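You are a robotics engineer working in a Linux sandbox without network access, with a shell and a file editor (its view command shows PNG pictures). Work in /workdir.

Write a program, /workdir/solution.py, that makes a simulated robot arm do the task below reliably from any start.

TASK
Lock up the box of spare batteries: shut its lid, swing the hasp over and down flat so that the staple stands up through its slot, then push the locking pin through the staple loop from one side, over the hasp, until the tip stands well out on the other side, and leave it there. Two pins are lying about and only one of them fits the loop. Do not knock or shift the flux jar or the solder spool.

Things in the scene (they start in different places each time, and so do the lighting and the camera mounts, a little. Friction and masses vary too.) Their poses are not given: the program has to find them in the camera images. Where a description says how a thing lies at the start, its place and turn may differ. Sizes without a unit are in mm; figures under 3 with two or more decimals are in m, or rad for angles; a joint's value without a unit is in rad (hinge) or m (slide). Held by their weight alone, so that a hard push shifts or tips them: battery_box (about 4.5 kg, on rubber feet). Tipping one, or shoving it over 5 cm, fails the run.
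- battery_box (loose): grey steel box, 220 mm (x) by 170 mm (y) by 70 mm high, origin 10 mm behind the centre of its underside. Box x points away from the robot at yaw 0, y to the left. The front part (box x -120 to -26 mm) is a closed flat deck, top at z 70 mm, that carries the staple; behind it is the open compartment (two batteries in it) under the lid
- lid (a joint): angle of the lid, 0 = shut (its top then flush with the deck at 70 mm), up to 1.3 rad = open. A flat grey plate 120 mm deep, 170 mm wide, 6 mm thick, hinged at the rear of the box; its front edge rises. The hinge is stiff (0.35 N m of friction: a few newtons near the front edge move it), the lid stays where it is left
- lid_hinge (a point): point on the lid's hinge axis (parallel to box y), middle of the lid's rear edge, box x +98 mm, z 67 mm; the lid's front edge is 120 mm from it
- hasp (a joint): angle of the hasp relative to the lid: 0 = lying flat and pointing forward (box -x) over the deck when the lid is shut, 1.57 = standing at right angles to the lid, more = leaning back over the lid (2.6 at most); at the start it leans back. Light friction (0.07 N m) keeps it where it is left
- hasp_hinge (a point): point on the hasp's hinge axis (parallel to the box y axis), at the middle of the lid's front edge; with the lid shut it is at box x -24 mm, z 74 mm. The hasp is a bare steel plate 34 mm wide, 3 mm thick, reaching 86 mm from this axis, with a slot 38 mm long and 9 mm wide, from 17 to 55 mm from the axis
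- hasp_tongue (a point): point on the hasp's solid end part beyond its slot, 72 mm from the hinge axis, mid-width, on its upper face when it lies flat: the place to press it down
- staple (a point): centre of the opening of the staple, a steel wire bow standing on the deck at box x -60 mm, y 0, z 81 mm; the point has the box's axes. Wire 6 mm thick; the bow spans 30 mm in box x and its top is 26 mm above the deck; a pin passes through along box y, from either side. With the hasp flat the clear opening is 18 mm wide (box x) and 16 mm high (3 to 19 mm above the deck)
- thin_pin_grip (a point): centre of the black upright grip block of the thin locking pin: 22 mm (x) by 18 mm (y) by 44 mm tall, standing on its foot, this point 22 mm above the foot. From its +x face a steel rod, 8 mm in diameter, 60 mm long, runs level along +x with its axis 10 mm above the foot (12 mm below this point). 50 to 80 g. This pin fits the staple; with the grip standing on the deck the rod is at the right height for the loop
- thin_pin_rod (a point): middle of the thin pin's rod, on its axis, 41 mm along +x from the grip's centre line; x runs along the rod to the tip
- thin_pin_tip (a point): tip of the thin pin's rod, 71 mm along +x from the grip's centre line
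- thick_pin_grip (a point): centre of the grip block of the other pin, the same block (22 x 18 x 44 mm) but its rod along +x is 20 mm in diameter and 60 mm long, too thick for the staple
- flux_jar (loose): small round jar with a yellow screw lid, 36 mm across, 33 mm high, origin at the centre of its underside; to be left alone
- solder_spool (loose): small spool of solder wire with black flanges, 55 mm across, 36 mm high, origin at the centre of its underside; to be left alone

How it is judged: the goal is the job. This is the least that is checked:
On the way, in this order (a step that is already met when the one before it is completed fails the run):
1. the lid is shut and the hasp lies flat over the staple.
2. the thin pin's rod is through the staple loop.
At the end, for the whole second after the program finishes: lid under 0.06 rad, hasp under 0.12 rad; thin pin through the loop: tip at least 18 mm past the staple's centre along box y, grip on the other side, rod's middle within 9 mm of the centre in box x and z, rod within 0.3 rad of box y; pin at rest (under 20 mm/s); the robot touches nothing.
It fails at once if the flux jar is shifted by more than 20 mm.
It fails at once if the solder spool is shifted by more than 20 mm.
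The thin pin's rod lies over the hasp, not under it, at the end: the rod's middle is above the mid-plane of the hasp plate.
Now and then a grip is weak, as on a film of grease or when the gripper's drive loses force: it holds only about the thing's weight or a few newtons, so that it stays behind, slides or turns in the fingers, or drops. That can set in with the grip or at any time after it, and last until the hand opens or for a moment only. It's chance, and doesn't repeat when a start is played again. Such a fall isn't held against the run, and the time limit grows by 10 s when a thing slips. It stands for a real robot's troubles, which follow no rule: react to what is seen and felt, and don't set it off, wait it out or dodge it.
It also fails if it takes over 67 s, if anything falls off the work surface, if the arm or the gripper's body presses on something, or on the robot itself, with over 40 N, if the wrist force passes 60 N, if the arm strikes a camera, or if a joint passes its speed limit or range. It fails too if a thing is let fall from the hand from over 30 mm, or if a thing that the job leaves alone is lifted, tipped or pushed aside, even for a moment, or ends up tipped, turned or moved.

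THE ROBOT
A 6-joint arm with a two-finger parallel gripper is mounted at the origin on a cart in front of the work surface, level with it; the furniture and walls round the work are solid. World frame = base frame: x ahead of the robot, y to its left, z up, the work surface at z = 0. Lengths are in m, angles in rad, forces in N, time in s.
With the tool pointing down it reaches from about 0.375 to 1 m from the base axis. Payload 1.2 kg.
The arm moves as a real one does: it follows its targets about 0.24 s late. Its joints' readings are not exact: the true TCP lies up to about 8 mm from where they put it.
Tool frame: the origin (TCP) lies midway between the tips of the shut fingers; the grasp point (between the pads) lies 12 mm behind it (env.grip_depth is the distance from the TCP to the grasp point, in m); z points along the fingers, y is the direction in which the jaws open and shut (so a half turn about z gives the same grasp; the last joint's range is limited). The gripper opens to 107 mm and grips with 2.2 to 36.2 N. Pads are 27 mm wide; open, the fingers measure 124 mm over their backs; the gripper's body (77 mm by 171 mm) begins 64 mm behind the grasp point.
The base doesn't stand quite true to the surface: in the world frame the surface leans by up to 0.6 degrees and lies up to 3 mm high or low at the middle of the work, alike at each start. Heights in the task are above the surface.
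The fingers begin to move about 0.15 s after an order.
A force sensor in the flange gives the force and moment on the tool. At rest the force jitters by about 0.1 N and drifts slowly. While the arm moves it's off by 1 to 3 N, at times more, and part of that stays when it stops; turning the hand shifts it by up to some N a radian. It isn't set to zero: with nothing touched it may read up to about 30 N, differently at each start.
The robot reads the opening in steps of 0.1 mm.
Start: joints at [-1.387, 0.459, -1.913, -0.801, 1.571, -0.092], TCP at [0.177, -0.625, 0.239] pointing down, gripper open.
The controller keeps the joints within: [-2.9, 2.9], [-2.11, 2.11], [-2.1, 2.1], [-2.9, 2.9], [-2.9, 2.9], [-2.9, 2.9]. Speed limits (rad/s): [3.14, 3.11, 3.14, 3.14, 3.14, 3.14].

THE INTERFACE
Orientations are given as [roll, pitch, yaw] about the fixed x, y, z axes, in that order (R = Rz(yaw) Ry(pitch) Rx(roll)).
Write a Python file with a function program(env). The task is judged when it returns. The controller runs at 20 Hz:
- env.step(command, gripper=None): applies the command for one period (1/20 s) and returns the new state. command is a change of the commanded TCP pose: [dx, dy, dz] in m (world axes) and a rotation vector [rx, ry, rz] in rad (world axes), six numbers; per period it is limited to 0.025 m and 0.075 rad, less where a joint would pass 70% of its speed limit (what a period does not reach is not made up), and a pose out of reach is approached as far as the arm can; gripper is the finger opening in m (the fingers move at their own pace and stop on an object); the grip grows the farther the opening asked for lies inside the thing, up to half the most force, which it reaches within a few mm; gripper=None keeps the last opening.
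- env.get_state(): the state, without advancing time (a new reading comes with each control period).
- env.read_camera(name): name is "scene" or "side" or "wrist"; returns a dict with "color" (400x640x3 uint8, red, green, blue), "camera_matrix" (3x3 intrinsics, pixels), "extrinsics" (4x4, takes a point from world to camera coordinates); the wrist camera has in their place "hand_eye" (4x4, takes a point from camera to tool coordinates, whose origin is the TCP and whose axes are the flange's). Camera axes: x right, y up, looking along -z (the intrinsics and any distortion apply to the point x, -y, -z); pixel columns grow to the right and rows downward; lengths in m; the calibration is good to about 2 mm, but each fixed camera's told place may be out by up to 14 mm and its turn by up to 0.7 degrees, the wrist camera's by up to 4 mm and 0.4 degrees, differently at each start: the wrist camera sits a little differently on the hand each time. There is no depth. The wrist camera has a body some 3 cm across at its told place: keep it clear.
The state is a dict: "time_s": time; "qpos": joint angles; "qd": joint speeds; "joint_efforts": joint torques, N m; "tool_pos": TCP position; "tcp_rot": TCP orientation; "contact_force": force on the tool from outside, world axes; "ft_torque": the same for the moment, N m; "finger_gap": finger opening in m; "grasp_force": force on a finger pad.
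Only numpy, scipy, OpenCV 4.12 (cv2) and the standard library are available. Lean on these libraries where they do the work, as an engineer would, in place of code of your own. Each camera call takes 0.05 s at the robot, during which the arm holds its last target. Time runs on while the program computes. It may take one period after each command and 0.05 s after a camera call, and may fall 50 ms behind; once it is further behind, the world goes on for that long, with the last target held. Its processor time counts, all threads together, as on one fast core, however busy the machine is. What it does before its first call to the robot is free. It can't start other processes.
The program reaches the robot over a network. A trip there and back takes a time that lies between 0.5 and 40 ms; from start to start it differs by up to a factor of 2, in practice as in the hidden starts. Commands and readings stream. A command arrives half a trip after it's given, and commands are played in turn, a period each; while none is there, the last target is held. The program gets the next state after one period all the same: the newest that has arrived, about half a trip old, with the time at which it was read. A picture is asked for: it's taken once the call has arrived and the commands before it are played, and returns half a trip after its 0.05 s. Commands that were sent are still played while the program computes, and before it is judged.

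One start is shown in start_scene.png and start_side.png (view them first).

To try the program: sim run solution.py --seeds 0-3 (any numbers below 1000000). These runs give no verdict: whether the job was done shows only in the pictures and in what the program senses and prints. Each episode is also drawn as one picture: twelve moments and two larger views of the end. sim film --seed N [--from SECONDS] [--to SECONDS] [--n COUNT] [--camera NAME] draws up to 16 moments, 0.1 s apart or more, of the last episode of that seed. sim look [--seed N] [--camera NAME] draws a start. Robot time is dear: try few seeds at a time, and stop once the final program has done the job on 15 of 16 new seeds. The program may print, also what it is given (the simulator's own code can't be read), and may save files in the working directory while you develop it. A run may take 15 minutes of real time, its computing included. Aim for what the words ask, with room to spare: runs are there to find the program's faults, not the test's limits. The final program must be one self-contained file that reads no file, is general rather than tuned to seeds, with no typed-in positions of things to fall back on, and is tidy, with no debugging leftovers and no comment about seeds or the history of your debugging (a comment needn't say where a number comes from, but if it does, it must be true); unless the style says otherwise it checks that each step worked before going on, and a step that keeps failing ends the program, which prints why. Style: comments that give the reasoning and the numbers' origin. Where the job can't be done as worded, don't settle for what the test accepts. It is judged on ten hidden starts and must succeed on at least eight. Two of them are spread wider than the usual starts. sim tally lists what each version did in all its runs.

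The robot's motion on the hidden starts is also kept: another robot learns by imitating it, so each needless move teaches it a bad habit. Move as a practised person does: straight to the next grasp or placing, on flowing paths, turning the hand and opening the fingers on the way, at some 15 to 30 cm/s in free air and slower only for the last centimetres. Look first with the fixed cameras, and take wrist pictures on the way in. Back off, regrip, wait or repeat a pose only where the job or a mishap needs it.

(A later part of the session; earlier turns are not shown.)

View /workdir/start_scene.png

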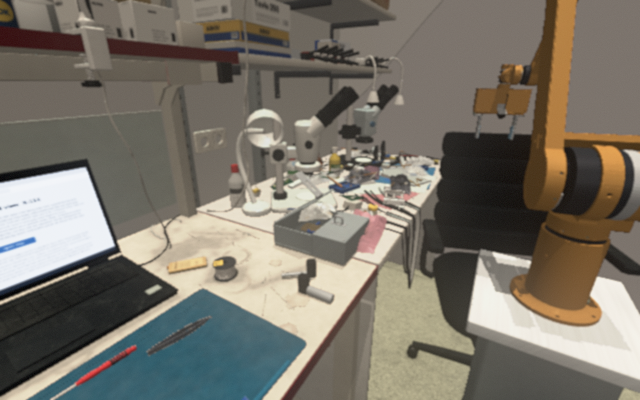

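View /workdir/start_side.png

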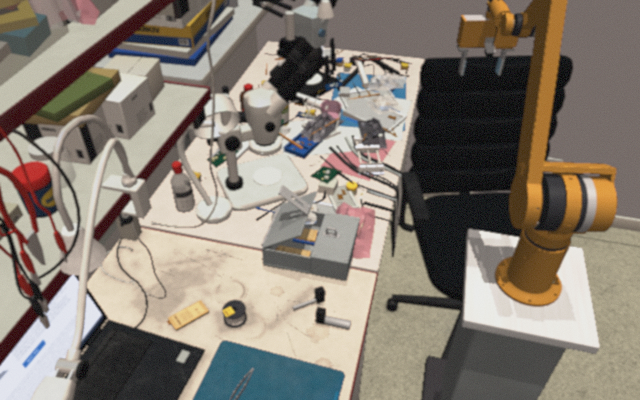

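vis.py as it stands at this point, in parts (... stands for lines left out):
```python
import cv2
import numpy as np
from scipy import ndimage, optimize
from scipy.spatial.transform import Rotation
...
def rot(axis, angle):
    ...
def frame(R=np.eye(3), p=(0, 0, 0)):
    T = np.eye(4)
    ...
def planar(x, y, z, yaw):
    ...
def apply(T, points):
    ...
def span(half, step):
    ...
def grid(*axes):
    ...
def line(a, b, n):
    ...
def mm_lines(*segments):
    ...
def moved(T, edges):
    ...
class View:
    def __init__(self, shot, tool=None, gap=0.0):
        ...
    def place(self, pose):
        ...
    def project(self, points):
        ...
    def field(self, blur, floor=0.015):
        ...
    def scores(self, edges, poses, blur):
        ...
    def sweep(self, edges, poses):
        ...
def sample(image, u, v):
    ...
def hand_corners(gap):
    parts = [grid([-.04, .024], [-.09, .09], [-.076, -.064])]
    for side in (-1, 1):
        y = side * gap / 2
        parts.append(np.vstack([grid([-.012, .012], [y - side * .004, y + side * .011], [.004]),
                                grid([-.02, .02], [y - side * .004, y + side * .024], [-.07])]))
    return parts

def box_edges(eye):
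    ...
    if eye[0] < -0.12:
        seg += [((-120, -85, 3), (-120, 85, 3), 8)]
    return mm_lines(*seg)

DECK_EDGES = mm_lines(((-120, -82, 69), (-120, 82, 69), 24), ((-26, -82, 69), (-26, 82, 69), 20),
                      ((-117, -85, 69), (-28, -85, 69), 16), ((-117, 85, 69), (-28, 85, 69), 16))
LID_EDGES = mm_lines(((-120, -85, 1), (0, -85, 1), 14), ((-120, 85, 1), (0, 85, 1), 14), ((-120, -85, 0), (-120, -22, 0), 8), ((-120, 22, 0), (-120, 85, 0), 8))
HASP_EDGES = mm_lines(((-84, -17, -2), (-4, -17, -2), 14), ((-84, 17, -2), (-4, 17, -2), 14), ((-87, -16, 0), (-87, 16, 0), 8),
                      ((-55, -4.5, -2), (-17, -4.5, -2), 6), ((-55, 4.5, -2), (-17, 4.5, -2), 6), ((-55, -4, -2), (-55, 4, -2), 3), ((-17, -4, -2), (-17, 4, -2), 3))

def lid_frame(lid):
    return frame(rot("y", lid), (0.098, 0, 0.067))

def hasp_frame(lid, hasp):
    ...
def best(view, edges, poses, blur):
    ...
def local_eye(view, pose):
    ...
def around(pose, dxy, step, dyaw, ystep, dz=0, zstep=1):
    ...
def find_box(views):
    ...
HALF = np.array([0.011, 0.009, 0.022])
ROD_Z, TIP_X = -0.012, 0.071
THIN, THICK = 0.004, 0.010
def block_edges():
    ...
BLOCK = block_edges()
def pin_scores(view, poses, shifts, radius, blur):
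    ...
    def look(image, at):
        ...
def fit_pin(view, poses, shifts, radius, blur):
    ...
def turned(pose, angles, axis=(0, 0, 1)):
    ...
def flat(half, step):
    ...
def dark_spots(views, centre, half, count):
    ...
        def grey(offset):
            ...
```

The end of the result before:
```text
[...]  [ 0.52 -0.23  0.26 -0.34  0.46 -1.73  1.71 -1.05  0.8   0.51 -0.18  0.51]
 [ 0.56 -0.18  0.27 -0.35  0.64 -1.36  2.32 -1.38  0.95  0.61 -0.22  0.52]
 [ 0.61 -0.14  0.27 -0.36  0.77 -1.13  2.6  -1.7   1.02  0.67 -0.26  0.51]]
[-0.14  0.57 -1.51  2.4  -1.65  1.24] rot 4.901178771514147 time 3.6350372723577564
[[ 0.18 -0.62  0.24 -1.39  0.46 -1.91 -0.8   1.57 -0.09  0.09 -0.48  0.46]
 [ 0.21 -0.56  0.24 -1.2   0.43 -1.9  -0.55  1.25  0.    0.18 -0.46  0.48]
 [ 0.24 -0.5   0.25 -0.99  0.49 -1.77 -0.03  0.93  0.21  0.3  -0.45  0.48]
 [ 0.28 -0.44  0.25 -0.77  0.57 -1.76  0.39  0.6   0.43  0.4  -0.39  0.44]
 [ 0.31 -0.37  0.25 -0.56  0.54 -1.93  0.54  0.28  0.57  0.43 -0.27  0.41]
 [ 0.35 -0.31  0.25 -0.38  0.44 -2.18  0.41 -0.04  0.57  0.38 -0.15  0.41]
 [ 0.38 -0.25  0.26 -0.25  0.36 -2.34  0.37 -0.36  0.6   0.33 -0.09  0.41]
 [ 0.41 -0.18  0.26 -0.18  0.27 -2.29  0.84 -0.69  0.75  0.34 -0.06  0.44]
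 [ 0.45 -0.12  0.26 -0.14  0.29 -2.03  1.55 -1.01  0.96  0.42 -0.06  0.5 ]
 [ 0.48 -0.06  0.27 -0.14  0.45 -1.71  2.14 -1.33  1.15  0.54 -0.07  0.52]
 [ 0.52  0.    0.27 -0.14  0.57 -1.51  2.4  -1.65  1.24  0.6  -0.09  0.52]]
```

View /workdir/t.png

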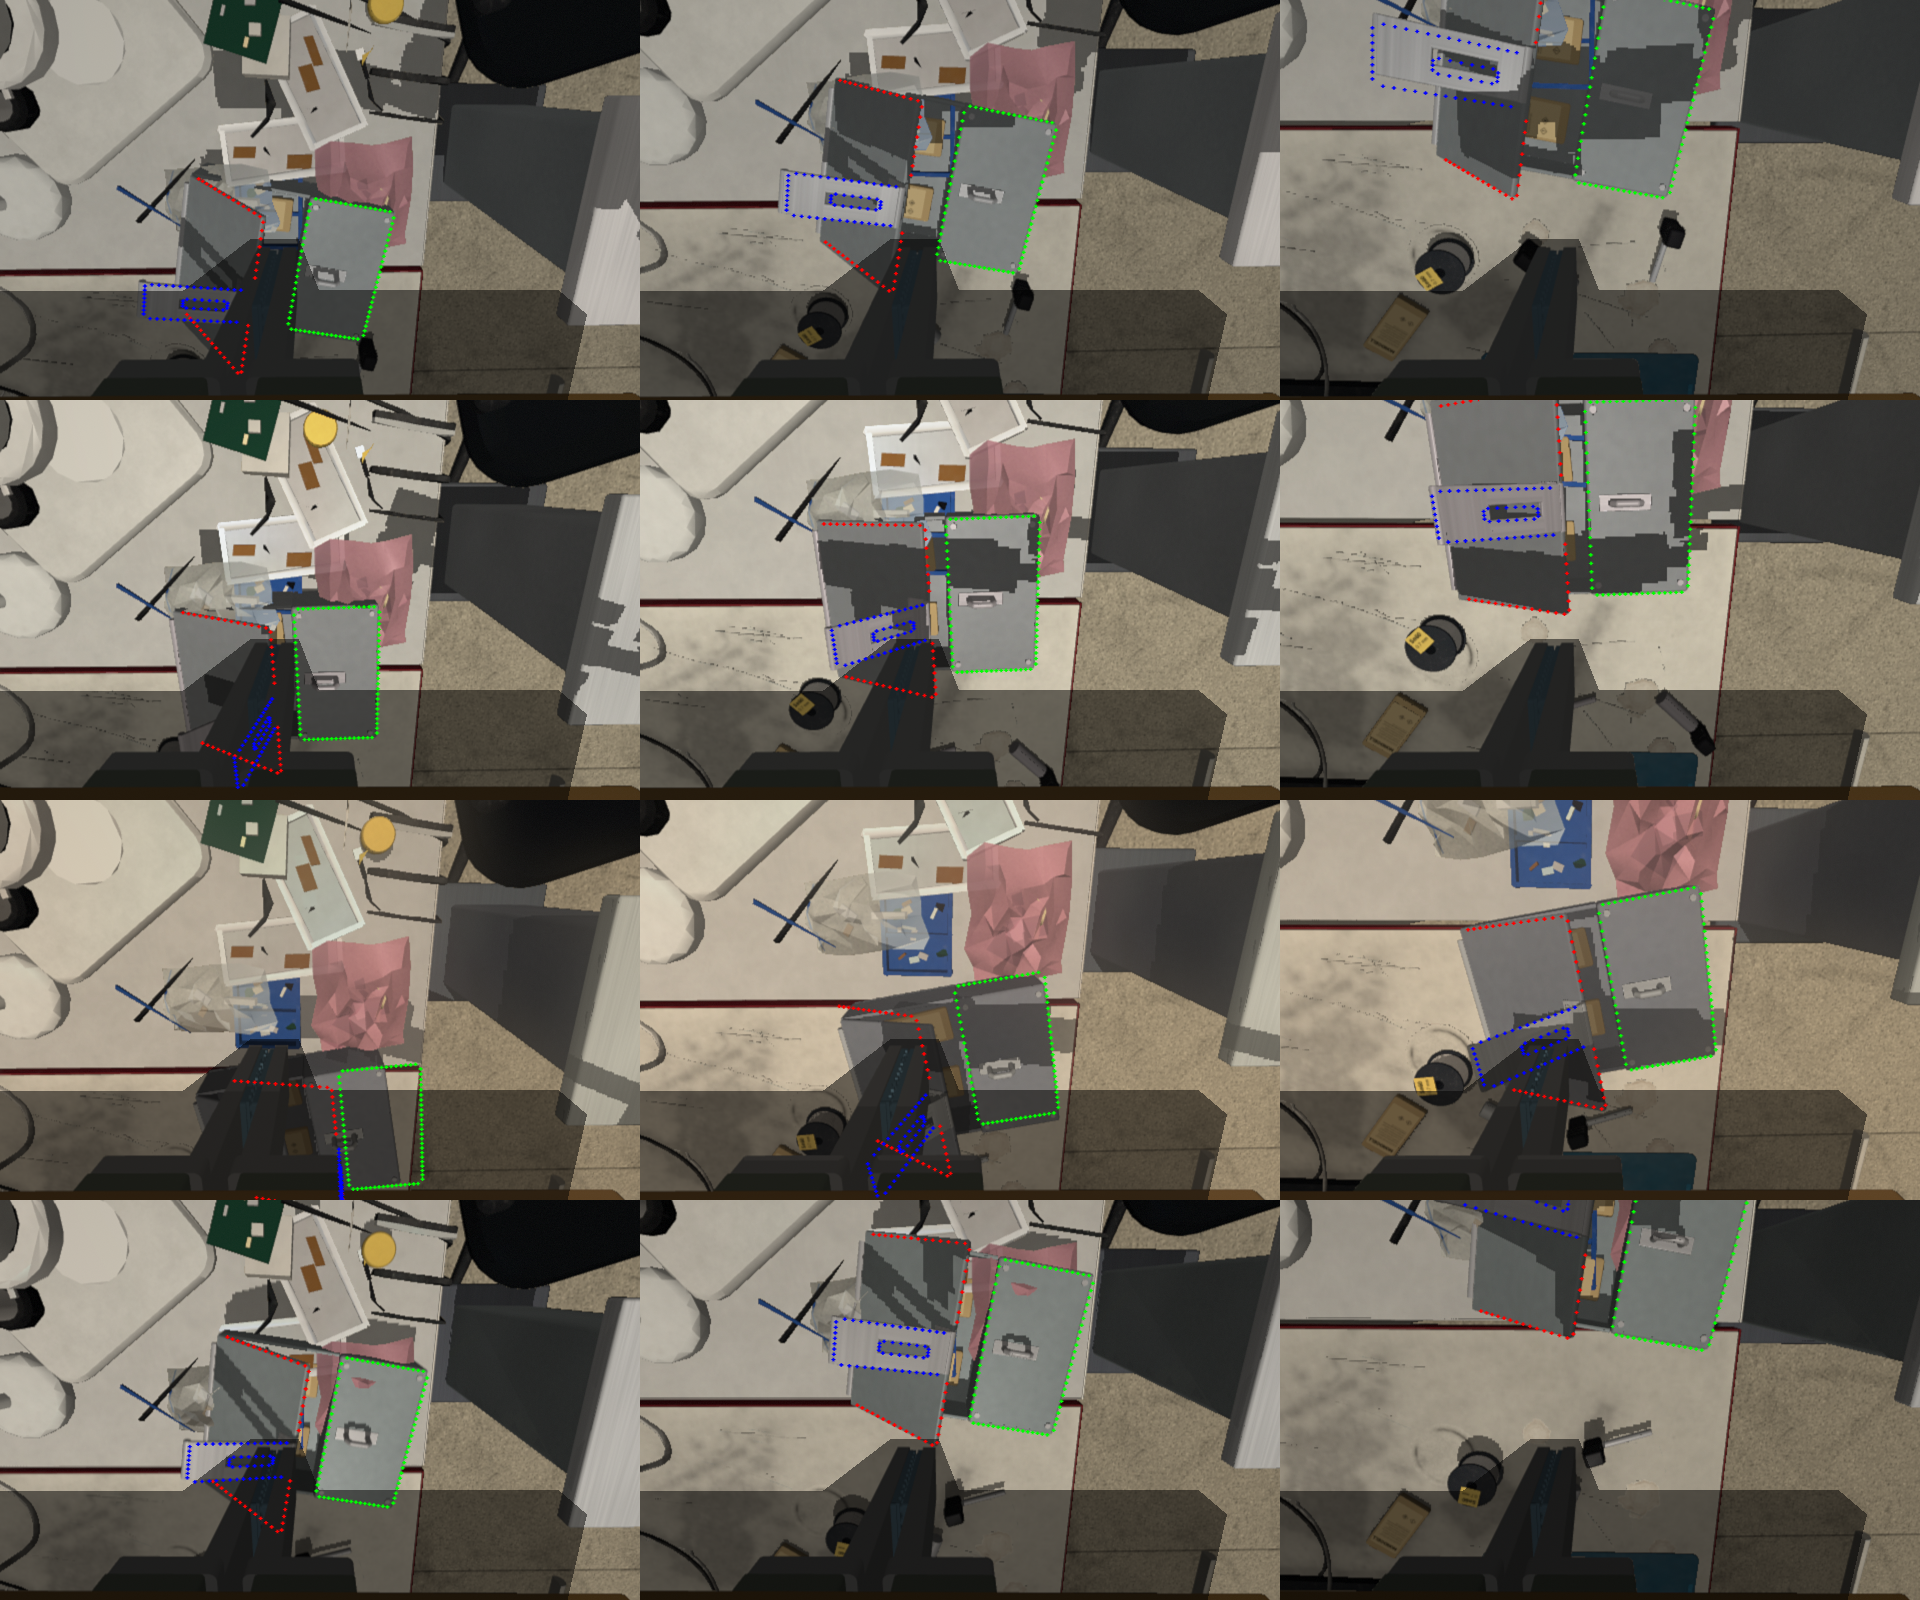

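```bash
cd /workdir; python3 - <<'E'
s=open('vis.py').read()
s=s.replace("parts = [grid([-.04, .024], [-.09, .09], [-.076, -.064])]","parts = [grid([-.04, .013], [-.036 - gap / 2, .036 + gap / 2], [-.076]), grid([-.04, .006], [-.09, .09], [-.076])]")
s=s.replace("grid([-.02, .02], [y - side * .004, y + side * .024], [-.07])","grid([-.018, .018], [y - side * .004, y + side * .014], [-.07])").replace("grid([-.012, .012], [y - side * .004, y + side * .011], [.004])","grid([-.011, .011], [y - side * .003, y + side * .011], [.001])")
s=s.replace("((-87, -16, 0), (-87, 16, 0), 8)","((-89, -16, 1), (-89, 16, 1), 8)")
open('vis.py','w').write(s)
E
cat > body.py <<'E'
from collections import deque
DT = 0.05
FLANGE = np.array([[0, -1, 0], [0, 0, -1], [1, 0, 0.0]])
SIDE, SHOULDER, UPPER, FORE, LINK, TOOL = 0.06, 0.2636, 0.5184, 0.3792, 0.1538, 0.2178
FAST, TURN = 0.24, 1.3

class Failed(Exception):
    pass

def joints(T):
    wrist = T[:3, 3] - TOOL * T[:3, 2]
    q1 = np.arctan2(wrist[1], wrist[0]) - np.arcsin(SIDE / np.hypot(*wrist[:2]))
    a, b, c = Rotation.from_matrix(rot("z", -q1) @ T[:3, :3] @ FLANGE.T).as_euler("YZY")
    pitch = a + np.pi
    r = np.sqrt(wrist[:2] @ wrist[:2] - SIDE ** 2) - LINK * np.sin(pitch)
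    z = wrist[2] - SHOULDER - LINK * np.cos(pitch)
    bend = np.arccos(np.clip((r * r + z * z - UPPER ** 2 - FORE ** 2) / (2 * UPPER * FORE), -1, 1))
    q2 = np.arctan2(r, z) - np.arctan2(FORE * np.sin(bend), UPPER + FORE * np.cos(bend))
    return np.array([q1, q2, -bend, pitch - q2 - bend, -b, -c % (2 * np.pi) - np.pi])

def hand(p, yaw, lean=0.0, side=0.0):
    return frame(rot("xyz", [np.pi, 0, yaw]) if not (lean or side) else rot("x", -side) @ rot("y", -lean) @ rot("xyz", [np.pi, 0, yaw]), p)

def difference(a, b):
    return np.r_[b[:3, 3] - a[:3, 3], Rotation.from_matrix(b[:3, :3] @ a[:3, :3].T).as_rotvec()]

def stepped(T, d):
    return frame(Rotation.from_rotvec(d[3:]).as_matrix() @ T[:3, :3], T[:3, 3] + d[:3])

def raised(T, dz):
    return frame(p=(0, 0, dz)) @ T

def tool_pose(state):
    return frame(rot("xyz", state["tcp_rot"]), state["tool_pos"])

def ease(u):
    u = np.clip(u, 0, 1)
    return u * u * (3 - 2 * u)

class Arm:
    def __init__(self, env):
        self.env, self.jaw, self.job = env, None, None
        self.state = env.get_state()
        self.sent = self.pose
        self.halt(self.sent)
        self.zero = self.state["contact_force"]

    @property
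    def pose(self):
        return tool_pose(self.state)

    @property
    def force(self):
        return self.state["contact_force"] - self.zero

    def tare(self):
        self.zero = self.state["contact_force"]

    def halt(self, pose):
        self.lead, self.recent, self.spare = pose, deque([pose] * 5, maxlen=5), DT

    def tick(self):
        self.recent.append(self.lead)
        d = np.mean([difference(self.sent, T) for T in self.recent], 0)
        d /= max(1, np.linalg.norm(d[:3]) / 0.02, np.linalg.norm(d[3:]) / 0.073)
        self.sent = stepped(self.sent, d)
        self.state = self.env.step(d, self.jaw)
        self.spare = DT
        if self.job and next(self.job, "done") == "done":
            self.job = None

    def move(self, goal, speed=FAST, until=None):
        while True:
            d = difference(self.lead, goal() if callable(goal) else goal)
            need = max(np.linalg.norm(d[:3]) / speed, np.linalg.norm(d[3:]) / TURN)
            if need <= self.spare:
                self.lead, self.spare = stepped(self.lead, d), self.spare - need
                return False
            self.lead = stepped(self.lead, d * self.spare / need)
            self.tick()
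            if until and until():
                return True

    def wait(self, until, limit):
        for _ in range(round(limit / DT)):
            if until():
                return True
            self.tick()
        return until()

    def arrived(self, within):
        return np.linalg.norm(self.lead[:3, 3] - self.state["tool_pos"]) < within

    def finish_job(self):
        self.wait(lambda: self.job is None, 2.0)

    def look(self):
        before = self.state
        shot = self.env.read_camera("wrist")
        self.state = after = self.env.get_state()
        share = 0.055 / max(after["time_s"] - before["time_s"], 0.05)
        pose = stepped(self.pose, share * difference(self.pose, tool_pose(before)))
        return View(shot, pose, before["finger_gap"])

    def fold_wrist(self, goal):
        q0, q1 = self.state["qpos"], joints(goal)
        w0, w1 = (np.array([q[1] - q[2] + q[3], q[4], q[5]]) for q in (q0, q1))
        p0, p1 = (np.array([np.hypot(*T[:2, 3]), np.arctan2(T[1, 3], T[0, 3]), T[2, 3]]) for T in (self.lead, goal))
        for u in np.linspace(0, 1, 121)[1:]:
            roll = w0[1] + u * (w1[1] - w0[1])
            swing = (ease((w0[1] - roll) / (w0[1] - 0.2)) + ease((-0.2 - roll) / (-0.2 - w1[1]))) / 2
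            W = rot("YZY", (w0 + [swing, u, swing] * (w1 - w0)) * [1, 1, -1]) @ FLANGE
            r, bearing, z = p0 + [u ** 1.6, u, u] * (p1 - p0)
            base = bearing - np.arcsin((SIDE + TOOL * W[1, 2]) / r)
            self.move(frame(rot("z", base) @ W, (r * np.cos(bearing), r * np.sin(bearing), z)), 0.28)

    def press(self, goal, speed, force):
        touched = lambda: self.force[2] > force
        if not (self.move(goal, speed, touched) or self.wait(touched, 0.5)):
            return None
        contact = self.pose
        self.halt(raised(contact, 0.001))
        return contact

def fit_box(view, pose, edges, reach, dz):
    pose, _ = best(view, edges, around(pose, reach, .004, .06, .03, dz, .01), 2.0)
    pose, _ = best(view, edges, around(pose, .004, .001, .03, .01, dz, .003), 1.0)
    return best(view, edges, around(pose, .001, .0005, .006, .003, min(dz, .002), .001), .6)

SHUT_EDGES = np.vstack([DECK_EDGES[:24], mm_lines(((-117, -85, 69), (95, -85, 69), 24), ((-117, 85, 69), (95, 85, 69), 24)), moved(hasp_frame(0, 0), HASP_EDGES)])
LEAN = 0.25

class Job:
    def __init__(self, env):
        self.env = env
        self.views = [View(env.read_camera(n)) for n in ("side", "scene")]
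        V = self.views
        found = find_box(V)
        self.box = (found[0][0] + found[1][0]) / 2
        self.seen_box = [p for p, s in found]
        for v, (p, s) in zip(V, found):
            v.place(planar(*self.box) @ np.linalg.inv(planar(*p)) @ v.pose)
        A = np.arange(.1, 1.35, .03)
        self.lid = A[np.argmax([sum(v.scores(moved(lid_frame(a), LID_EDGES), self.box[None], .8).mean() for v in V) for a in A])]
        self.hasp = 2.2
        S, sc = dark_spots(V, np.array([.58, .2, .022]), (.22, .3), 3)
        H = np.arange(0, 2 * np.pi, np.pi / 36)
        out = []
        for s in S:
            o = []
            for rad in (THIN, THICK):
                per = [sum(pin_scores(v, turned(frame(p=s), H), flat(.008, .002), rad, .6)) for v in V]
                tot = sum(x.max(1) for x in per) / 2
                k = tot.argmax()
                o.append((tot[k], planar(*(s + flat(.008, .002)[per[0][k].argmax()]), H[k])))
            out.append(o)
        i, j = max(((i, j) for i in range(3) for j in range(3) if i != j), key=lambda ij: out[ij[0]][0][0] + out[ij[1]][1][0])
        self.pin_in_box = np.linalg.inv(self.B) @ out[i][0][1]
        print("box", self.box, "lid", self.lid, "pin", out[i][0][1][:3, 3])
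        self.arm = Arm(env)

    @property
    def B(self):
        return planar(*self.box)

    def at(self, local):
        return lambda: self.B @ (local() if callable(local) else local)

    def tcp(self):
        return apply(np.linalg.inv(self.B), self.arm.state["tool_pos"])

    def see_open_box(self):
        while self.tcp()[1] < -0.075:
            yield
        view = self.arm.look()
        yield
        old = self.box
        self.box, score = fit_box(view, self.box, DECK_EDGES, 0.028, 0.01)
        yield
        H = np.arange(1.4, 2.65, .03)
        A = self.lid + span(.08, .02)
        self.lid = A[np.argmax([view.scores(moved(lid_frame(a), LID_EDGES), self.box[None], 1).mean() + sum(v.scores(moved(lid_frame(a), LID_EDGES), old[None], .8).mean() for v in self.views) for a in A])]
        s = np.array([[v.scores(moved(hasp_frame(self.lid, h), HASP_EDGES), b[None], 1).mean() for h in H] for v, b in zip([view] + self.views, (self.box, old, old))])
        self.hasp = H[(s.T @ [2, 1, 1]).argmax()]
        print("wrist box", self.box.round(4), score, self.lid, self.hasp, H[s.argmax(1)], s.max(1))

    def shut_lid(self):
        arm = self.arm
        on_lid = lambda a: hand(apply(lid_frame(a), (-0.1, 0.06, 0.006)), np.pi / 2, LEAN, 0.15)
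        arm.jaw = 0.0
        arm.fold_wrist(hand((0.48, -0.15, 0.27), np.pi / 2, LEAN))
        arm.job = self.see_open_box()
        arm.move(self.at(lambda: hand((on_lid(self.lid + .3)[0, 3], 0.04, 0.25), np.pi / 2, LEAN, 0.1)), 0.2)
        arm.finish_job()
        arm.move(self.at(on_lid(self.lid + 0.3)), 0.2)
        arm.tare()
        for a in np.linspace(self.lid + 0.3, 0.1, 12):
            arm.move(self.at(on_lid(a)), 0.12)
        arm.wait(lambda: arm.arrived(0.004), 1)
        contact = arm.press(self.at(on_lid(-0.15)), 0.008, 9)
        print("lid contact", self.tcp(), arm.state["time_s"])

    def close_hasp(self):
        arm = self.arm
        lip = apply(hasp_frame(0, self.hasp), (-0.09, 0, 0))
        x, z = lip[0] + 0.036, lip[2] - 0.027
        arm.move(self.at(hand((x, 0.055, z - .005), np.pi / 2, LEAN, 0.1)), 0.2)
        arm.move(self.at(hand((x, 0.0, z), np.pi / 2, LEAN)), 0.2)
        on_hasp = lambda h: hand(apply(hasp_frame(0, h), (-0.068, 0, 0.0)), np.pi / 2, LEAN * ease(h / 1.6))
        for h in np.linspace(self.hasp, 0.15, 16):
            arm.move(self.at(on_hasp(h)), 0.16)
        arm.wait(lambda: arm.arrived(0.004), 1)
        arm.tare()
        contact = arm.press(self.at(on_hasp(-0.2)), 0.008, 5)
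        print("hasp contact", self.tcp(), arm.state["time_s"])
        if contact is not None:
            self.box[2] = contact[2, 3] - 0.073

    def see_shut(self):
        while self.tcp()[2] < 0.11:
            yield
        view = self.arm.look()
        yield
        b, s = fit_box(view, self.box, SHUT_EDGES, 0.008, 0)
        print("shut", b.round(4), s)
        while np.hypot(*(self.arm.state["tool_pos"] - self.pin[:3, 3])[:2]) > 0.02:
            yield
        view = self.arm.look()
        yield
        pin, b, r = fit_pin(view, turned(self.pin, span(.2, .05)), flat(.016, .002), THIN, 2.0)
        yield
        pin, b, r = fit_pin(view, turned(pin, span(.04, .01)), flat(.002, .0005), THIN, 1.0)
        print("pin", difference(self.pin, pin).round(4), b, r)
        self.pin = pin

    def pick(self):
        arm = self.arm
        self.pin = self.B @ self.pin_in_box
        options = []
        for k in (-1, 1):
            g = hand((0, 0, -0.001), k * np.pi / 2)
            q = joints(self.pin @ g)
            options.append((abs(q[5] - joints(arm.lead)[5]) + abs(q[5]) + 9 * (abs(q[5]) > 2.8), k, g))
        _, k, g = min(options, key=lambda o: o[0])
        self.g = g
        arm.job = self.see_shut()
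        arm.move(raised(arm.lead, 0.05), 0.2)
        arm.jaw = 0.044
        arm.move(lambda: raised(self.pin @ g, 0.105))
        arm.move(lambda: raised(self.pin @ g, 0.04), 0.12)
        arm.finish_job()
        arm.move(lambda: self.pin @ g, 0.1)
        arm.wait(lambda: arm.arrived(0.003), 1)
        arm.jaw = 0.012
        arm.wait(lambda: arm.state["grasp_force"] > 8, 1)
        arm.tick()
        print("grasp", arm.state["finger_gap"], arm.state["grasp_force"], difference(arm.pose, arm.lead), arm.state["time_s"])
        self.held = np.linalg.inv(g)
        self.side = -k * -1 if False else (1 if (hand((0, 0, 0), np.pi) @ self.held)[1, 0] < 0 else -1)

    def see_held(self):
        view = self.arm.look()
        yield
        pin = view.tool @ self.held
        pin, b, r = fit_pin(view, turned(pin, span(.06, .02)), flat(.009, .001), THIN, 1.5)
        yield
        pin, b, r = fit_pin(view, turned(pin, span(.02, .005)), flat(.001, .0005), THIN, 0.8)
        held = np.linalg.inv(view.tool) @ pin
        print("held", difference(self.held, held).round(4), b, r)
        self.held = held
        self.view = view

    def see_both(self, when):
        while not when():
            yield
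        yield from self.see_held()
        yield
        b, s = fit_box(self.view, self.box, SHUT_EDGES, 0.008, 0)
        print("box", b.round(4), s)
        self.box = b

    def insert(self):
        arm = self.arm
        goal = lambda y, z: lambda: self.B @ planar(-0.06, self.side * y, 0.092 + z, -self.side * np.pi / 2) @ np.linalg.inv(self.held)
        arm.move(raised(arm.lead, 0.10), 0.2)
        arm.job = self.see_both(lambda: np.linalg.norm(goal(0.087, 0)()[:2, 3] - arm.state["tool_pos"][:2]) < 0.015)
        arm.move(goal(0.087, 0.04))
        arm.move(goal(0.087, 0.008), 0.08)
        arm.finish_job()
        arm.wait(lambda: arm.arrived(0.003), 1)
        arm.tare()
        contact = arm.press(goal(0.085, -0.008), 0.008, 3)
        dz = contact[2, 3] - goal(0.085, 0)()[2, 3]
        print("touch", dz, arm.state["time_s"])
        self.held = frame(p=(0, 0, dz)) @ self.held
        arm.job = self.see_both(lambda: True)
        arm.finish_job()
        arm.tare()
        arm.move(goal(0.082, 0.001), 0.04)
        blocked = arm.move(goal(0.036, 0.001), 0.04, lambda: np.linalg.norm(arm.force) > 6)
        print("blocked", blocked)
        if blocked:
            arm.halt(arm.pose)
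        arm.wait(lambda: arm.arrived(0.001), 1)
        arm.look()
        arm.jaw = 0.029
        arm.wait(lambda: arm.state["finger_gap"] > 0.027, 1)
        arm.move(raised(arm.lead, 0.07), 0.15)
        arm.wait(lambda: arm.arrived(0.005), 1)
        arm.look()

def program(env):
    job = Job(env)
    job.shut_lid()
    job.close_hasp()
    job.pick()
    job.insert()
E
cat > wrap.py <<'E'

_program = program
def program(env):
    import pickle, time, traceback
    class L:
        grip_depth = env.grip_depth
        log, pics = [], []
        def get_state(s): return env.get_state()
        def step(s, d, g=None):
            st = env.step(d, g); s.log.append((np.array(d), g, st)); return st
        def read_camera(s, n):
            a = env.get_state(); c = env.read_camera(n); s.pics.append((n, a, env.get_state(), c)); return c
    l = L()
    np.set_printoptions(suppress=True, precision=4, linewidth=160)
    try:
        _program(l)
    except Exception:
        print(traceback.format_exc())
    name = 'data/run_%d.pkl' % (time.time() * 1000)
    pickle.dump(dict(log=l.log, pics=l.pics), open(name, 'wb')); print(name)
E
cat vis.py body.py wrap.py > dev.py
cat > t5.py <<'E'
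from dev import *
import dev
class Env:
    def __init__(s):
        s.T=frame(rot('xyz',[np.pi,0,-1.295]),(.177,-.625,.239));s.t=0;s.q=[]
    def get_state(s): return dict(time_s=s.t,tool_pos=s.T[:3,3],tcp_rot=Rotation.from_matrix(s.T[:3,:3]).as_euler('xyz'),qpos=np.array([-1.387,.459,-1.913,-.801,1.571,-.092]),contact_force=np.zeros(3))
    def step(s,d,g): s.T=stepped(s.T,d);s.t+=.05;s.q.append(s.T);return s.get_state()
exec(open('t4.py').read().split('def hand')[0])
e=Env();a=Arm(e);a.fold_wrist(dev.hand((.48,-.15,.27),np.pi/2,.25))
prev=np.array([-1.387,.459,-1.913,-.801,1.571,-.092])
for i,T in enumerate(e.q):
    q,J=min((ik(T,f) for f in(0,1)),key=lambda x:np.abs(x[0]-prev).sum())
    if i%3==0:print(i,T[:3,3].round(3),q.round(2),J.round(2),(np.abs(q-prev).max()*20).round(2))
    prev=q
E
python3 t5.py
```

```text
0 [ 0.179 -0.624  0.239] [-1.38  0.46 -1.91 -0.8   1.56 -0.09] [ 0.09 -0.48  0.46] 0.23
3 [ 0.197 -0.618  0.24 ] [-1.32  0.46 -1.89 -0.74  1.46 -0.08] [ 0.13 -0.49  0.46] 0.86
6 [ 0.225 -0.607  0.241] [-1.22  0.48 -1.81 -0.59  1.31 -0.03] [ 0.18 -0.49  0.47] 1.21
9 [ 0.248 -0.595  0.243] [-1.14  0.52 -1.72 -0.38  1.18  0.03] [ 0.23 -0.5   0.48] 1.39
12 [ 0.268 -0.584  0.244] [-1.07  0.56 -1.63 -0.17  1.06  0.09] [ 0.28 -0.51  0.48] 1.39
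15 [ 0.286 -0.572  0.245] [-1.    0.61 -1.55  0.03  0.95  0.16] [ 0.33 -0.52  0.48] 1.33
18 [ 0.303 -0.559  0.246] [-0.94  0.66 -1.48  0.22  0.85  0.23] [ 0.38 -0.52  0.47] 1.23
21 [ 0.32  -0.546  0.247] [-0.88  0.7  -1.43  0.39  0.74  0.3 ] [ 0.42 -0.51  0.46] 1.09
24 [ 0.336 -0.532  0.248] [-0.82  0.73 -1.41  0.54  0.63  0.37] [ 0.45 -0.49  0.44] 0.92
27 [ 0.352 -0.517  0.249] [-0.76  0.75 -1.42  0.66  0.51  0.42] [ 0.48 -0.46  0.43] 0.78
30 [ 0.368 -0.499  0.25 ] [-0.71  0.75 -1.47  0.73  0.39  0.47] [ 0.5  -0.42  0.42] 0.84
33 [ 0.385 -0.48   0.252] [-0.65  0.72 -1.55  0.74  0.26  0.5 ] [ 0.5  -0.38  0.41] 0.9
36 [ 0.401 -0.458  0.253] [-0.59  0.67 -1.66  0.7   0.12  0.51] [ 0.5  -0.33  0.41] 0.95
39 [ 0.416 -0.435  0.254] [-0.54  0.62 -1.78  0.63 -0.03  0.51] [ 0.48 -0.29  0.41] 0.98
42 [ 0.431 -0.411  0.256] [-0.5   0.57 -1.89  0.57 -0.18  0.51] [ 0.46 -0.25  0.4 ] 1.02
45 [ 0.444 -0.384  0.257] [-0.46  0.53 -1.97  0.57 -0.33  0.53] [ 0.44 -0.22  0.41] 1.04
48 [ 0.455 -0.358  0.259] [-0.44  0.49 -2.02  0.68 -0.49  0.58] [ 0.42 -0.2   0.42] 1.0
51 [ 0.464 -0.333  0.26 ] [-0.42  0.45 -2.01  0.88 -0.63  0.64] [ 0.42 -0.19  0.44] 1.46
54 [ 0.47  -0.309  0.261] [-0.41  0.42 -1.97  1.13 -0.77  0.71] [ 0.43 -0.19  0.46] 1.7
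57 [ 0.475 -0.287  0.263] [-0.4   0.41 -1.9   1.39 -0.9   0.79] [ 0.45 -0.19  0.48] 1.75
60 [ 0.479 -0.265  0.264] [-0.41  0.42 -1.81  1.64 -1.02  0.86] [ 0.47 -0.2   0.5 ] 1.67
63 [ 0.482 -0.243  0.265] [-0.41  0.45 -1.72  1.88 -1.14  0.93] [ 0.49 -0.22  0.52] 1.52
66 [ 0.483 -0.221  0.266] [-0.42  0.49 -1.63  2.09 -1.27  1.  ] [ 0.52 -0.23  0.52] 1.32
69 [ 0.483 -0.197  0.267] [-0.43  0.53 -1.57  2.26 -1.41  1.06] [ 0.53 -0.25  0.52] 1.03
```

```bash
cd /workdir; python3 - <<'E'
s=open('body.py').read()
s=s.replace("r, bearing, z = p0 + [u ** 1.6, u, u] * (p1 - p0)","_, bearing, z = p0 + u ** 1.2 * (p1 - p0)\n            r = PchipInterpolator([0, .35, .65, 1], [p0[0], .585, .56, p1[0]])(u)")
s=s.replace("from collections import deque","from collections import deque\nfrom scipy.interpolate import PchipInterpolator")
open('body.py','w').write(s)
E
cat vis.py body.py wrap.py > dev.py; python3 t5.py | tail -17; sim run dev.py --seeds 0
```

```text
21 [ 0.271 -0.532  0.245] [-0.93  0.65 -1.55  0.34  0.73  0.31] [ 0.37 -0.5   0.45] 1.04
24 [ 0.285 -0.519  0.246] [-0.87  0.68 -1.54  0.48  0.62  0.37] [ 0.41 -0.48  0.44] 0.88
27 [ 0.3   -0.505  0.247] [-0.81  0.69 -1.55  0.59  0.5   0.43] [ 0.43 -0.45  0.43] 0.79
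30 [ 0.316 -0.49   0.248] [-0.75  0.69 -1.6   0.66  0.38  0.48] [ 0.45 -0.42  0.41] 0.84
33 [ 0.334 -0.474  0.25 ] [-0.69  0.66 -1.67  0.68  0.25  0.5 ] [ 0.46 -0.38  0.41] 0.9
36 [ 0.352 -0.456  0.251] [-0.64  0.62 -1.77  0.64  0.11  0.51] [ 0.45 -0.33  0.41] 0.95
39 [ 0.37  -0.437  0.252] [-0.59  0.58 -1.88  0.57 -0.04  0.51] [ 0.44 -0.29  0.4 ] 0.98
42 [ 0.389 -0.416  0.254] [-0.55  0.54 -1.97  0.53 -0.19  0.51] [ 0.42 -0.25  0.4 ] 1.02
45 [ 0.406 -0.393  0.255] [-0.51  0.5  -2.04  0.54 -0.35  0.54] [ 0.41 -0.23  0.4 ] 1.03
48 [ 0.422 -0.369  0.257] [-0.48  0.47 -2.07  0.67 -0.5   0.58] [ 0.4  -0.21  0.42] 1.04
51 [ 0.436 -0.346  0.259] [-0.46  0.43 -2.05  0.87 -0.64  0.65] [ 0.4  -0.2   0.44] 1.51
54 [ 0.447 -0.322  0.26 ] [-0.45  0.4  -2.    1.12 -0.77  0.72] [ 0.41 -0.2   0.46] 1.72
57 [ 0.456 -0.3    0.261] [-0.44  0.4  -1.92  1.38 -0.9   0.79] [ 0.43 -0.2   0.48] 1.75
60 [ 0.464 -0.277  0.263] [-0.44  0.41 -1.83  1.64 -1.02  0.87] [ 0.46 -0.21  0.5 ] 1.67
63 [ 0.47  -0.254  0.264] [-0.44  0.44 -1.74  1.88 -1.15  0.94] [ 0.48 -0.23  0.52] 1.52
66 [ 0.474 -0.23   0.265] [-0.44  0.48 -1.65  2.09 -1.27  1.  ] [ 0.51 -0.24  0.52] 1.32
69 [ 0.478 -0.203  0.267] [-0.45  0.52 -1.57  2.26 -1.41  1.06] [ 0.53 -0.26  0.52] 1.04
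seed 0: stopped at 5.76 s: the arm or the gripper's body pressed on something with over 40 N (arm wrist1 on post_cord_c0) (5.76 s, 0.3 s of it while the program computed)
  peaks (forces smoothed over 0.04 s; joint_speed as a share of its limit): {'wrist_N': 2.2, 'joint_speed': 0.54}
  printed:
    box [ 0.5475  0.028   0.     -0.22  ] lid 0.7899999999999999 pin [0.431 0.185 0.022]
    wrist box [ 0.5665  0.0135 -0.01   -0.203 ] 0.6645542 0.8099999999999999 2.330000000000001 [2.33 2.36 2.63] [0.6028 0.3792 0.4744]
seed 0 drawn, picture: /workdir/pics/film_18_0.png
1 run
```

```bash
cd /workdir; sim film --seed 0 --from 3.5 --to 5.76 --n 6 --camera side
```

View /workdir/pics/film_18_0.png

```text
picture: /workdir/pics/part_0_0.png
```

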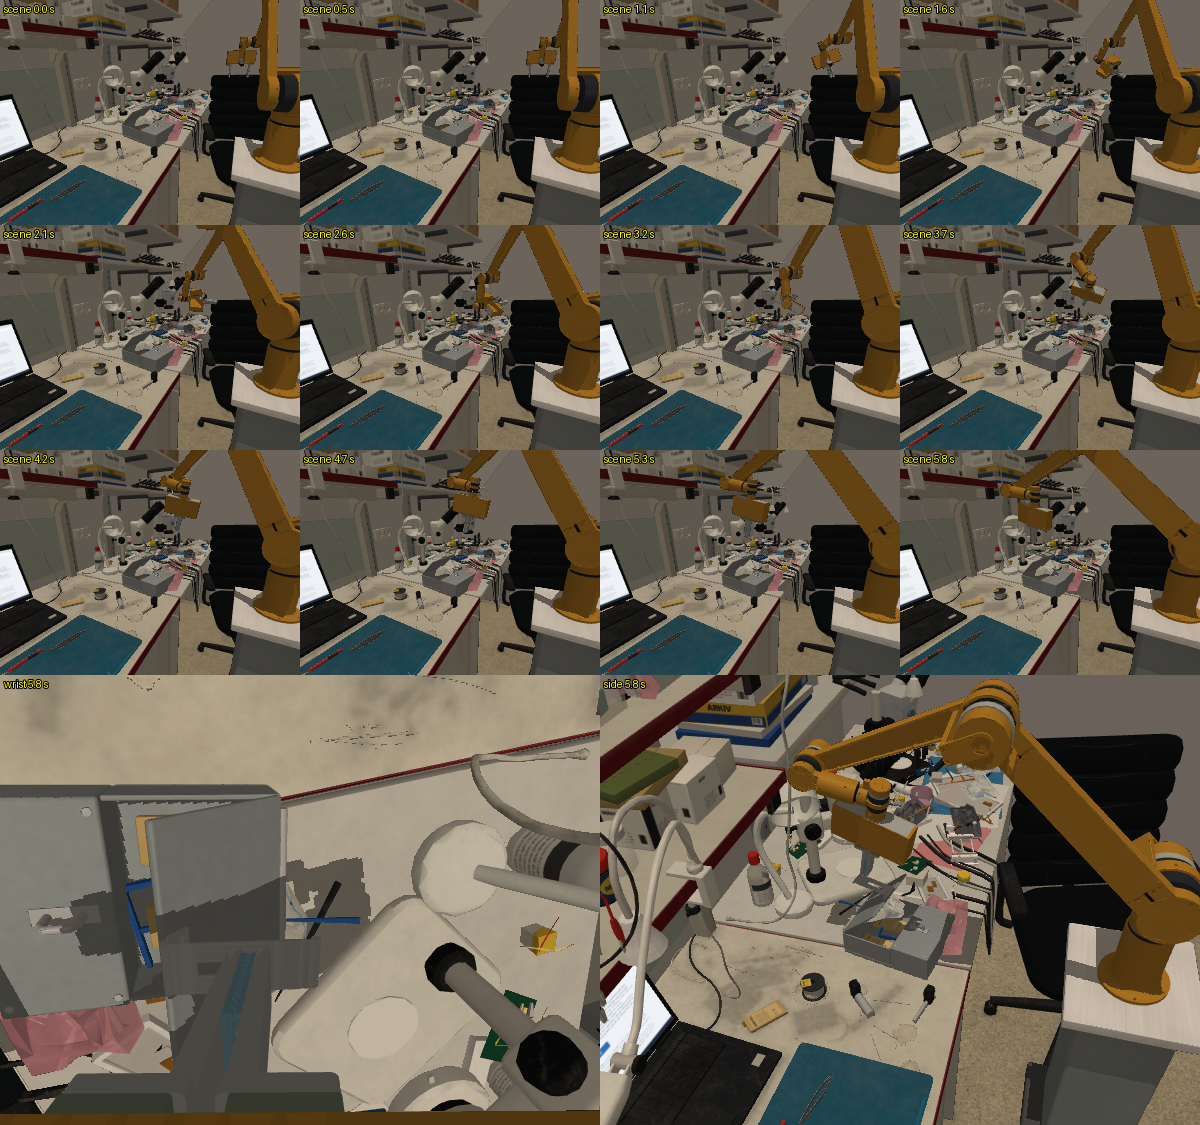

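```bash
cd /workdir; ls data | tail -3; cat > tri2.py <<'E'
import pickle,glob,cv2,numpy as np
d=pickle.load(open(sorted(glob.glob('data/start_*.pkl'))[0],'rb'))
a=cv2.resize(d['scene']['color'][0:280,40:340,::-1],None,fx=3.5,fy=3.5,interpolation=cv2.INTER_CUBIC)
b=cv2.resize(d['side']['color'][0:280,20:320,::-1],None,fx=3.5,fy=3.5,interpolation=cv2.INTER_CUBIC)
cv2.imwrite('t.png',np.hstack([a,b]))
E
python3 tri2.py
```

View /workdir/t.png

View /workdir/pics/part_0_0.png

```text
start_1799217252239.pkl
start_1799217253753.pkl
start_1799217254947.pkl
```

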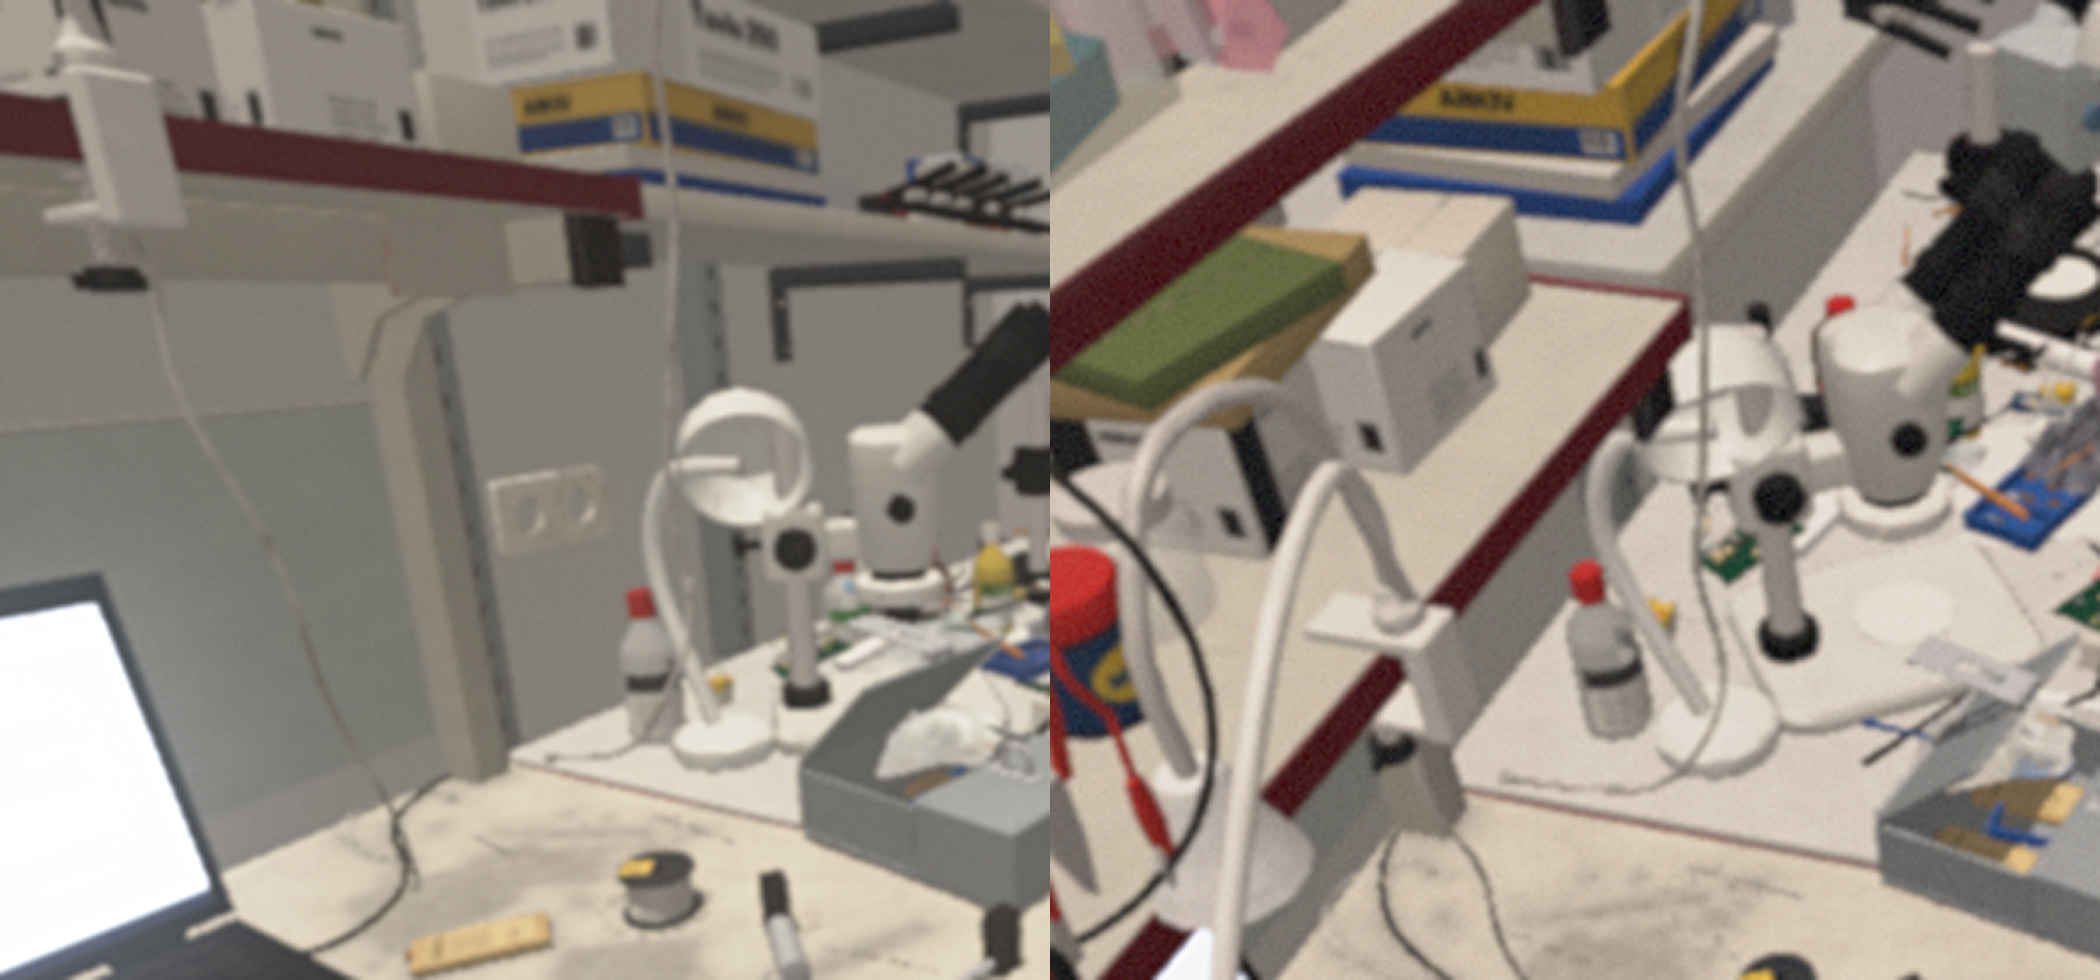

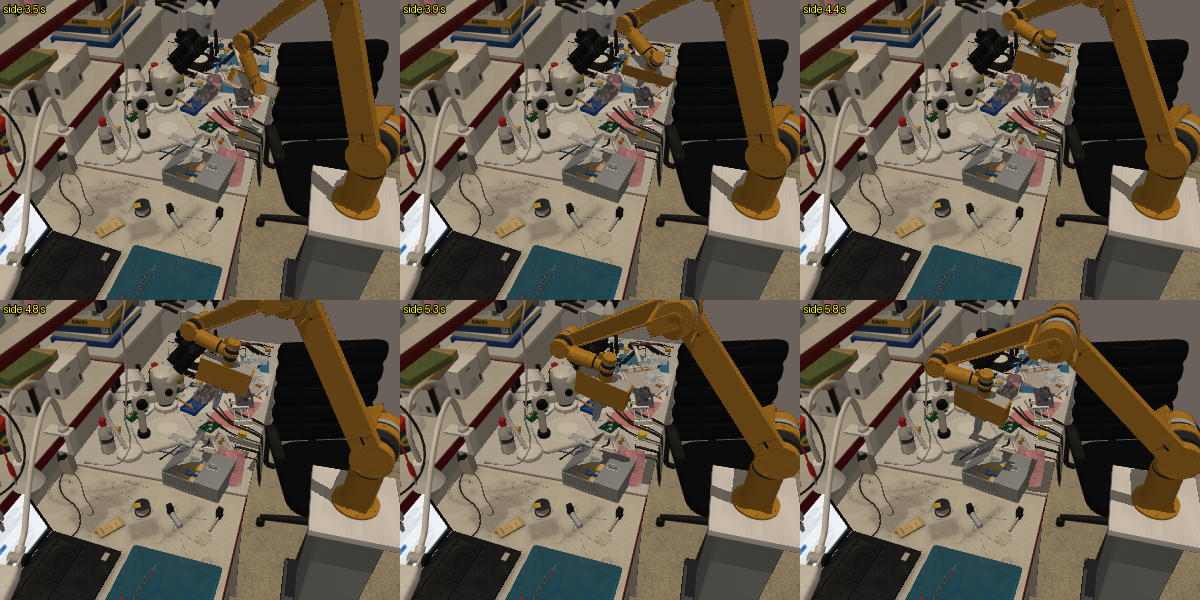

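```bash
cd /workdir; cat >> tri2.py <<'E'
def ray(c,u,v):
    T=np.linalg.inv(c['extrinsics']);K=c['camera_matrix'];r=T[:3,:3]@[(u-K[0,2])/K[0,0],-(v-K[1,2])/K[1,1],-1];return T[:3,3],r/np.linalg.norm(r)
def tri(p,q):
    o1,r1=ray(d['scene'],40+p[0]/3.5,p[1]/3.5);o2,r2=ray(d['side'],20+(q[0]-1050)/3.5,q[1]/3.5)
    t=np.linalg.lstsq(np.c_[r1,-r2],o2-o1,rcond=None)[0];a,b=o1+t[0]*r1,o2+t[1]*r2;return np.linalg.norm(a-b),(a+b)/2
def curve(A,B):
    B=np.array(B,float);u=np.linspace(0,len(B)-1,200);B=np.c_[np.interp(u,range(len(B)),B[:,0]),np.interp(u,range(len(B)),B[:,1])]
    for p in A: e,x=min((tri(p,q) for q in B),key=lambda r:r[0]);print(p,x.round(3),round(e,3))
curve([(660,20),(662,100),(674,200),(672,300),(668,400),(672,500),(680,640),(660,720)],[(1698,0),(1680,140),(1700,250),(1705,400),(1700,560),(1724,660),(1712,740),(1670,785)])
print('shelf corner',tri((640,180),(1688,297)),tri((640,217),(1690,335)))
print('clamp',tri((148,72),(1452,610)),tri((110,280),(1392,750)))
curve([(140,260),(180,400),(265,540),(320,690),(400,830)],[(1440,800),(1480,870),(1500,930),(1530,980)])
print(tri((100,575),(1210,930)))
from dev import *
exec(open('t4.py').read().split('def hand')[0])
B=planar(.5665,.0135,-.01,-.203)
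for y in (0,.02,.04):print(ik(B@hand((.055,y,.25),np.pi/2,.25,.1)),B[:3]@[.055,y,.25,1])
E
python3 tri2.py
```

```text
(660, 20) [0.749 0.044 0.605] 0.001
(662, 100) [0.766 0.033 0.559] 0.0
(674, 200) [0.78  0.016 0.494] 0.0
(672, 300) [0.773 0.039 0.422] 0.001
(668, 400) [0.775 0.055 0.348] 0.001
(672, 500) [0.795 0.041 0.267] 0.001
(680, 640) [0.785 0.063 0.153] 0.0
(660, 720) [0.802 0.082 0.085] 0.001
shelf corner (np.float64(0.01882425826395034), array([0.72729422, 0.119916  , 0.49324726])) (np.float64(0.018779179929457265), array([0.72817288, 0.1231732 , 0.47049523]))
clamp (np.float64(0.020749745121887455), array([0.70330357, 0.427744  , 0.50960376])) (np.float64(0.021541379608062454), array([0.74656456, 0.44285546, 0.4300493 ]))
(140, 260) [0.704 0.46  0.433] 0.04
(180, 400) [0.747 0.425 0.378] 0.017
(265, 540) [0.808 0.362 0.296] 0.003
(320, 690) [0.806 0.352 0.203] 0.0
(400, 830) [0.836 0.305 0.078] 0.0
(np.float64(0.0521873311088858), array([0.89615679, 0.43376882, 0.27119165]))
(array([-0.04570199,  0.78969468, -1.16788424,  2.5214047 , -1.43609788,
        1.69970349]), array([ 0.71857218, -0.03286306,  0.48554755])) [0.62037064 0.00241153 0.24      ]
(array([-0.01129408,  0.8013937 , -1.14586479,  2.53639907, -1.42821711,
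        1.73352134]), array([ 0.7249792 , -0.00818832,  0.4848478 ])) [0.62440281 0.02200085 0.24      ]
(array([ 0.02254073,  0.8145425 , -1.12083716,  2.55313945, -1.42062474,
        1.76684983]), array([0.73118055, 0.01648413, 0.48411916])) [0.62843498 0.04159017 0.24      ]
```

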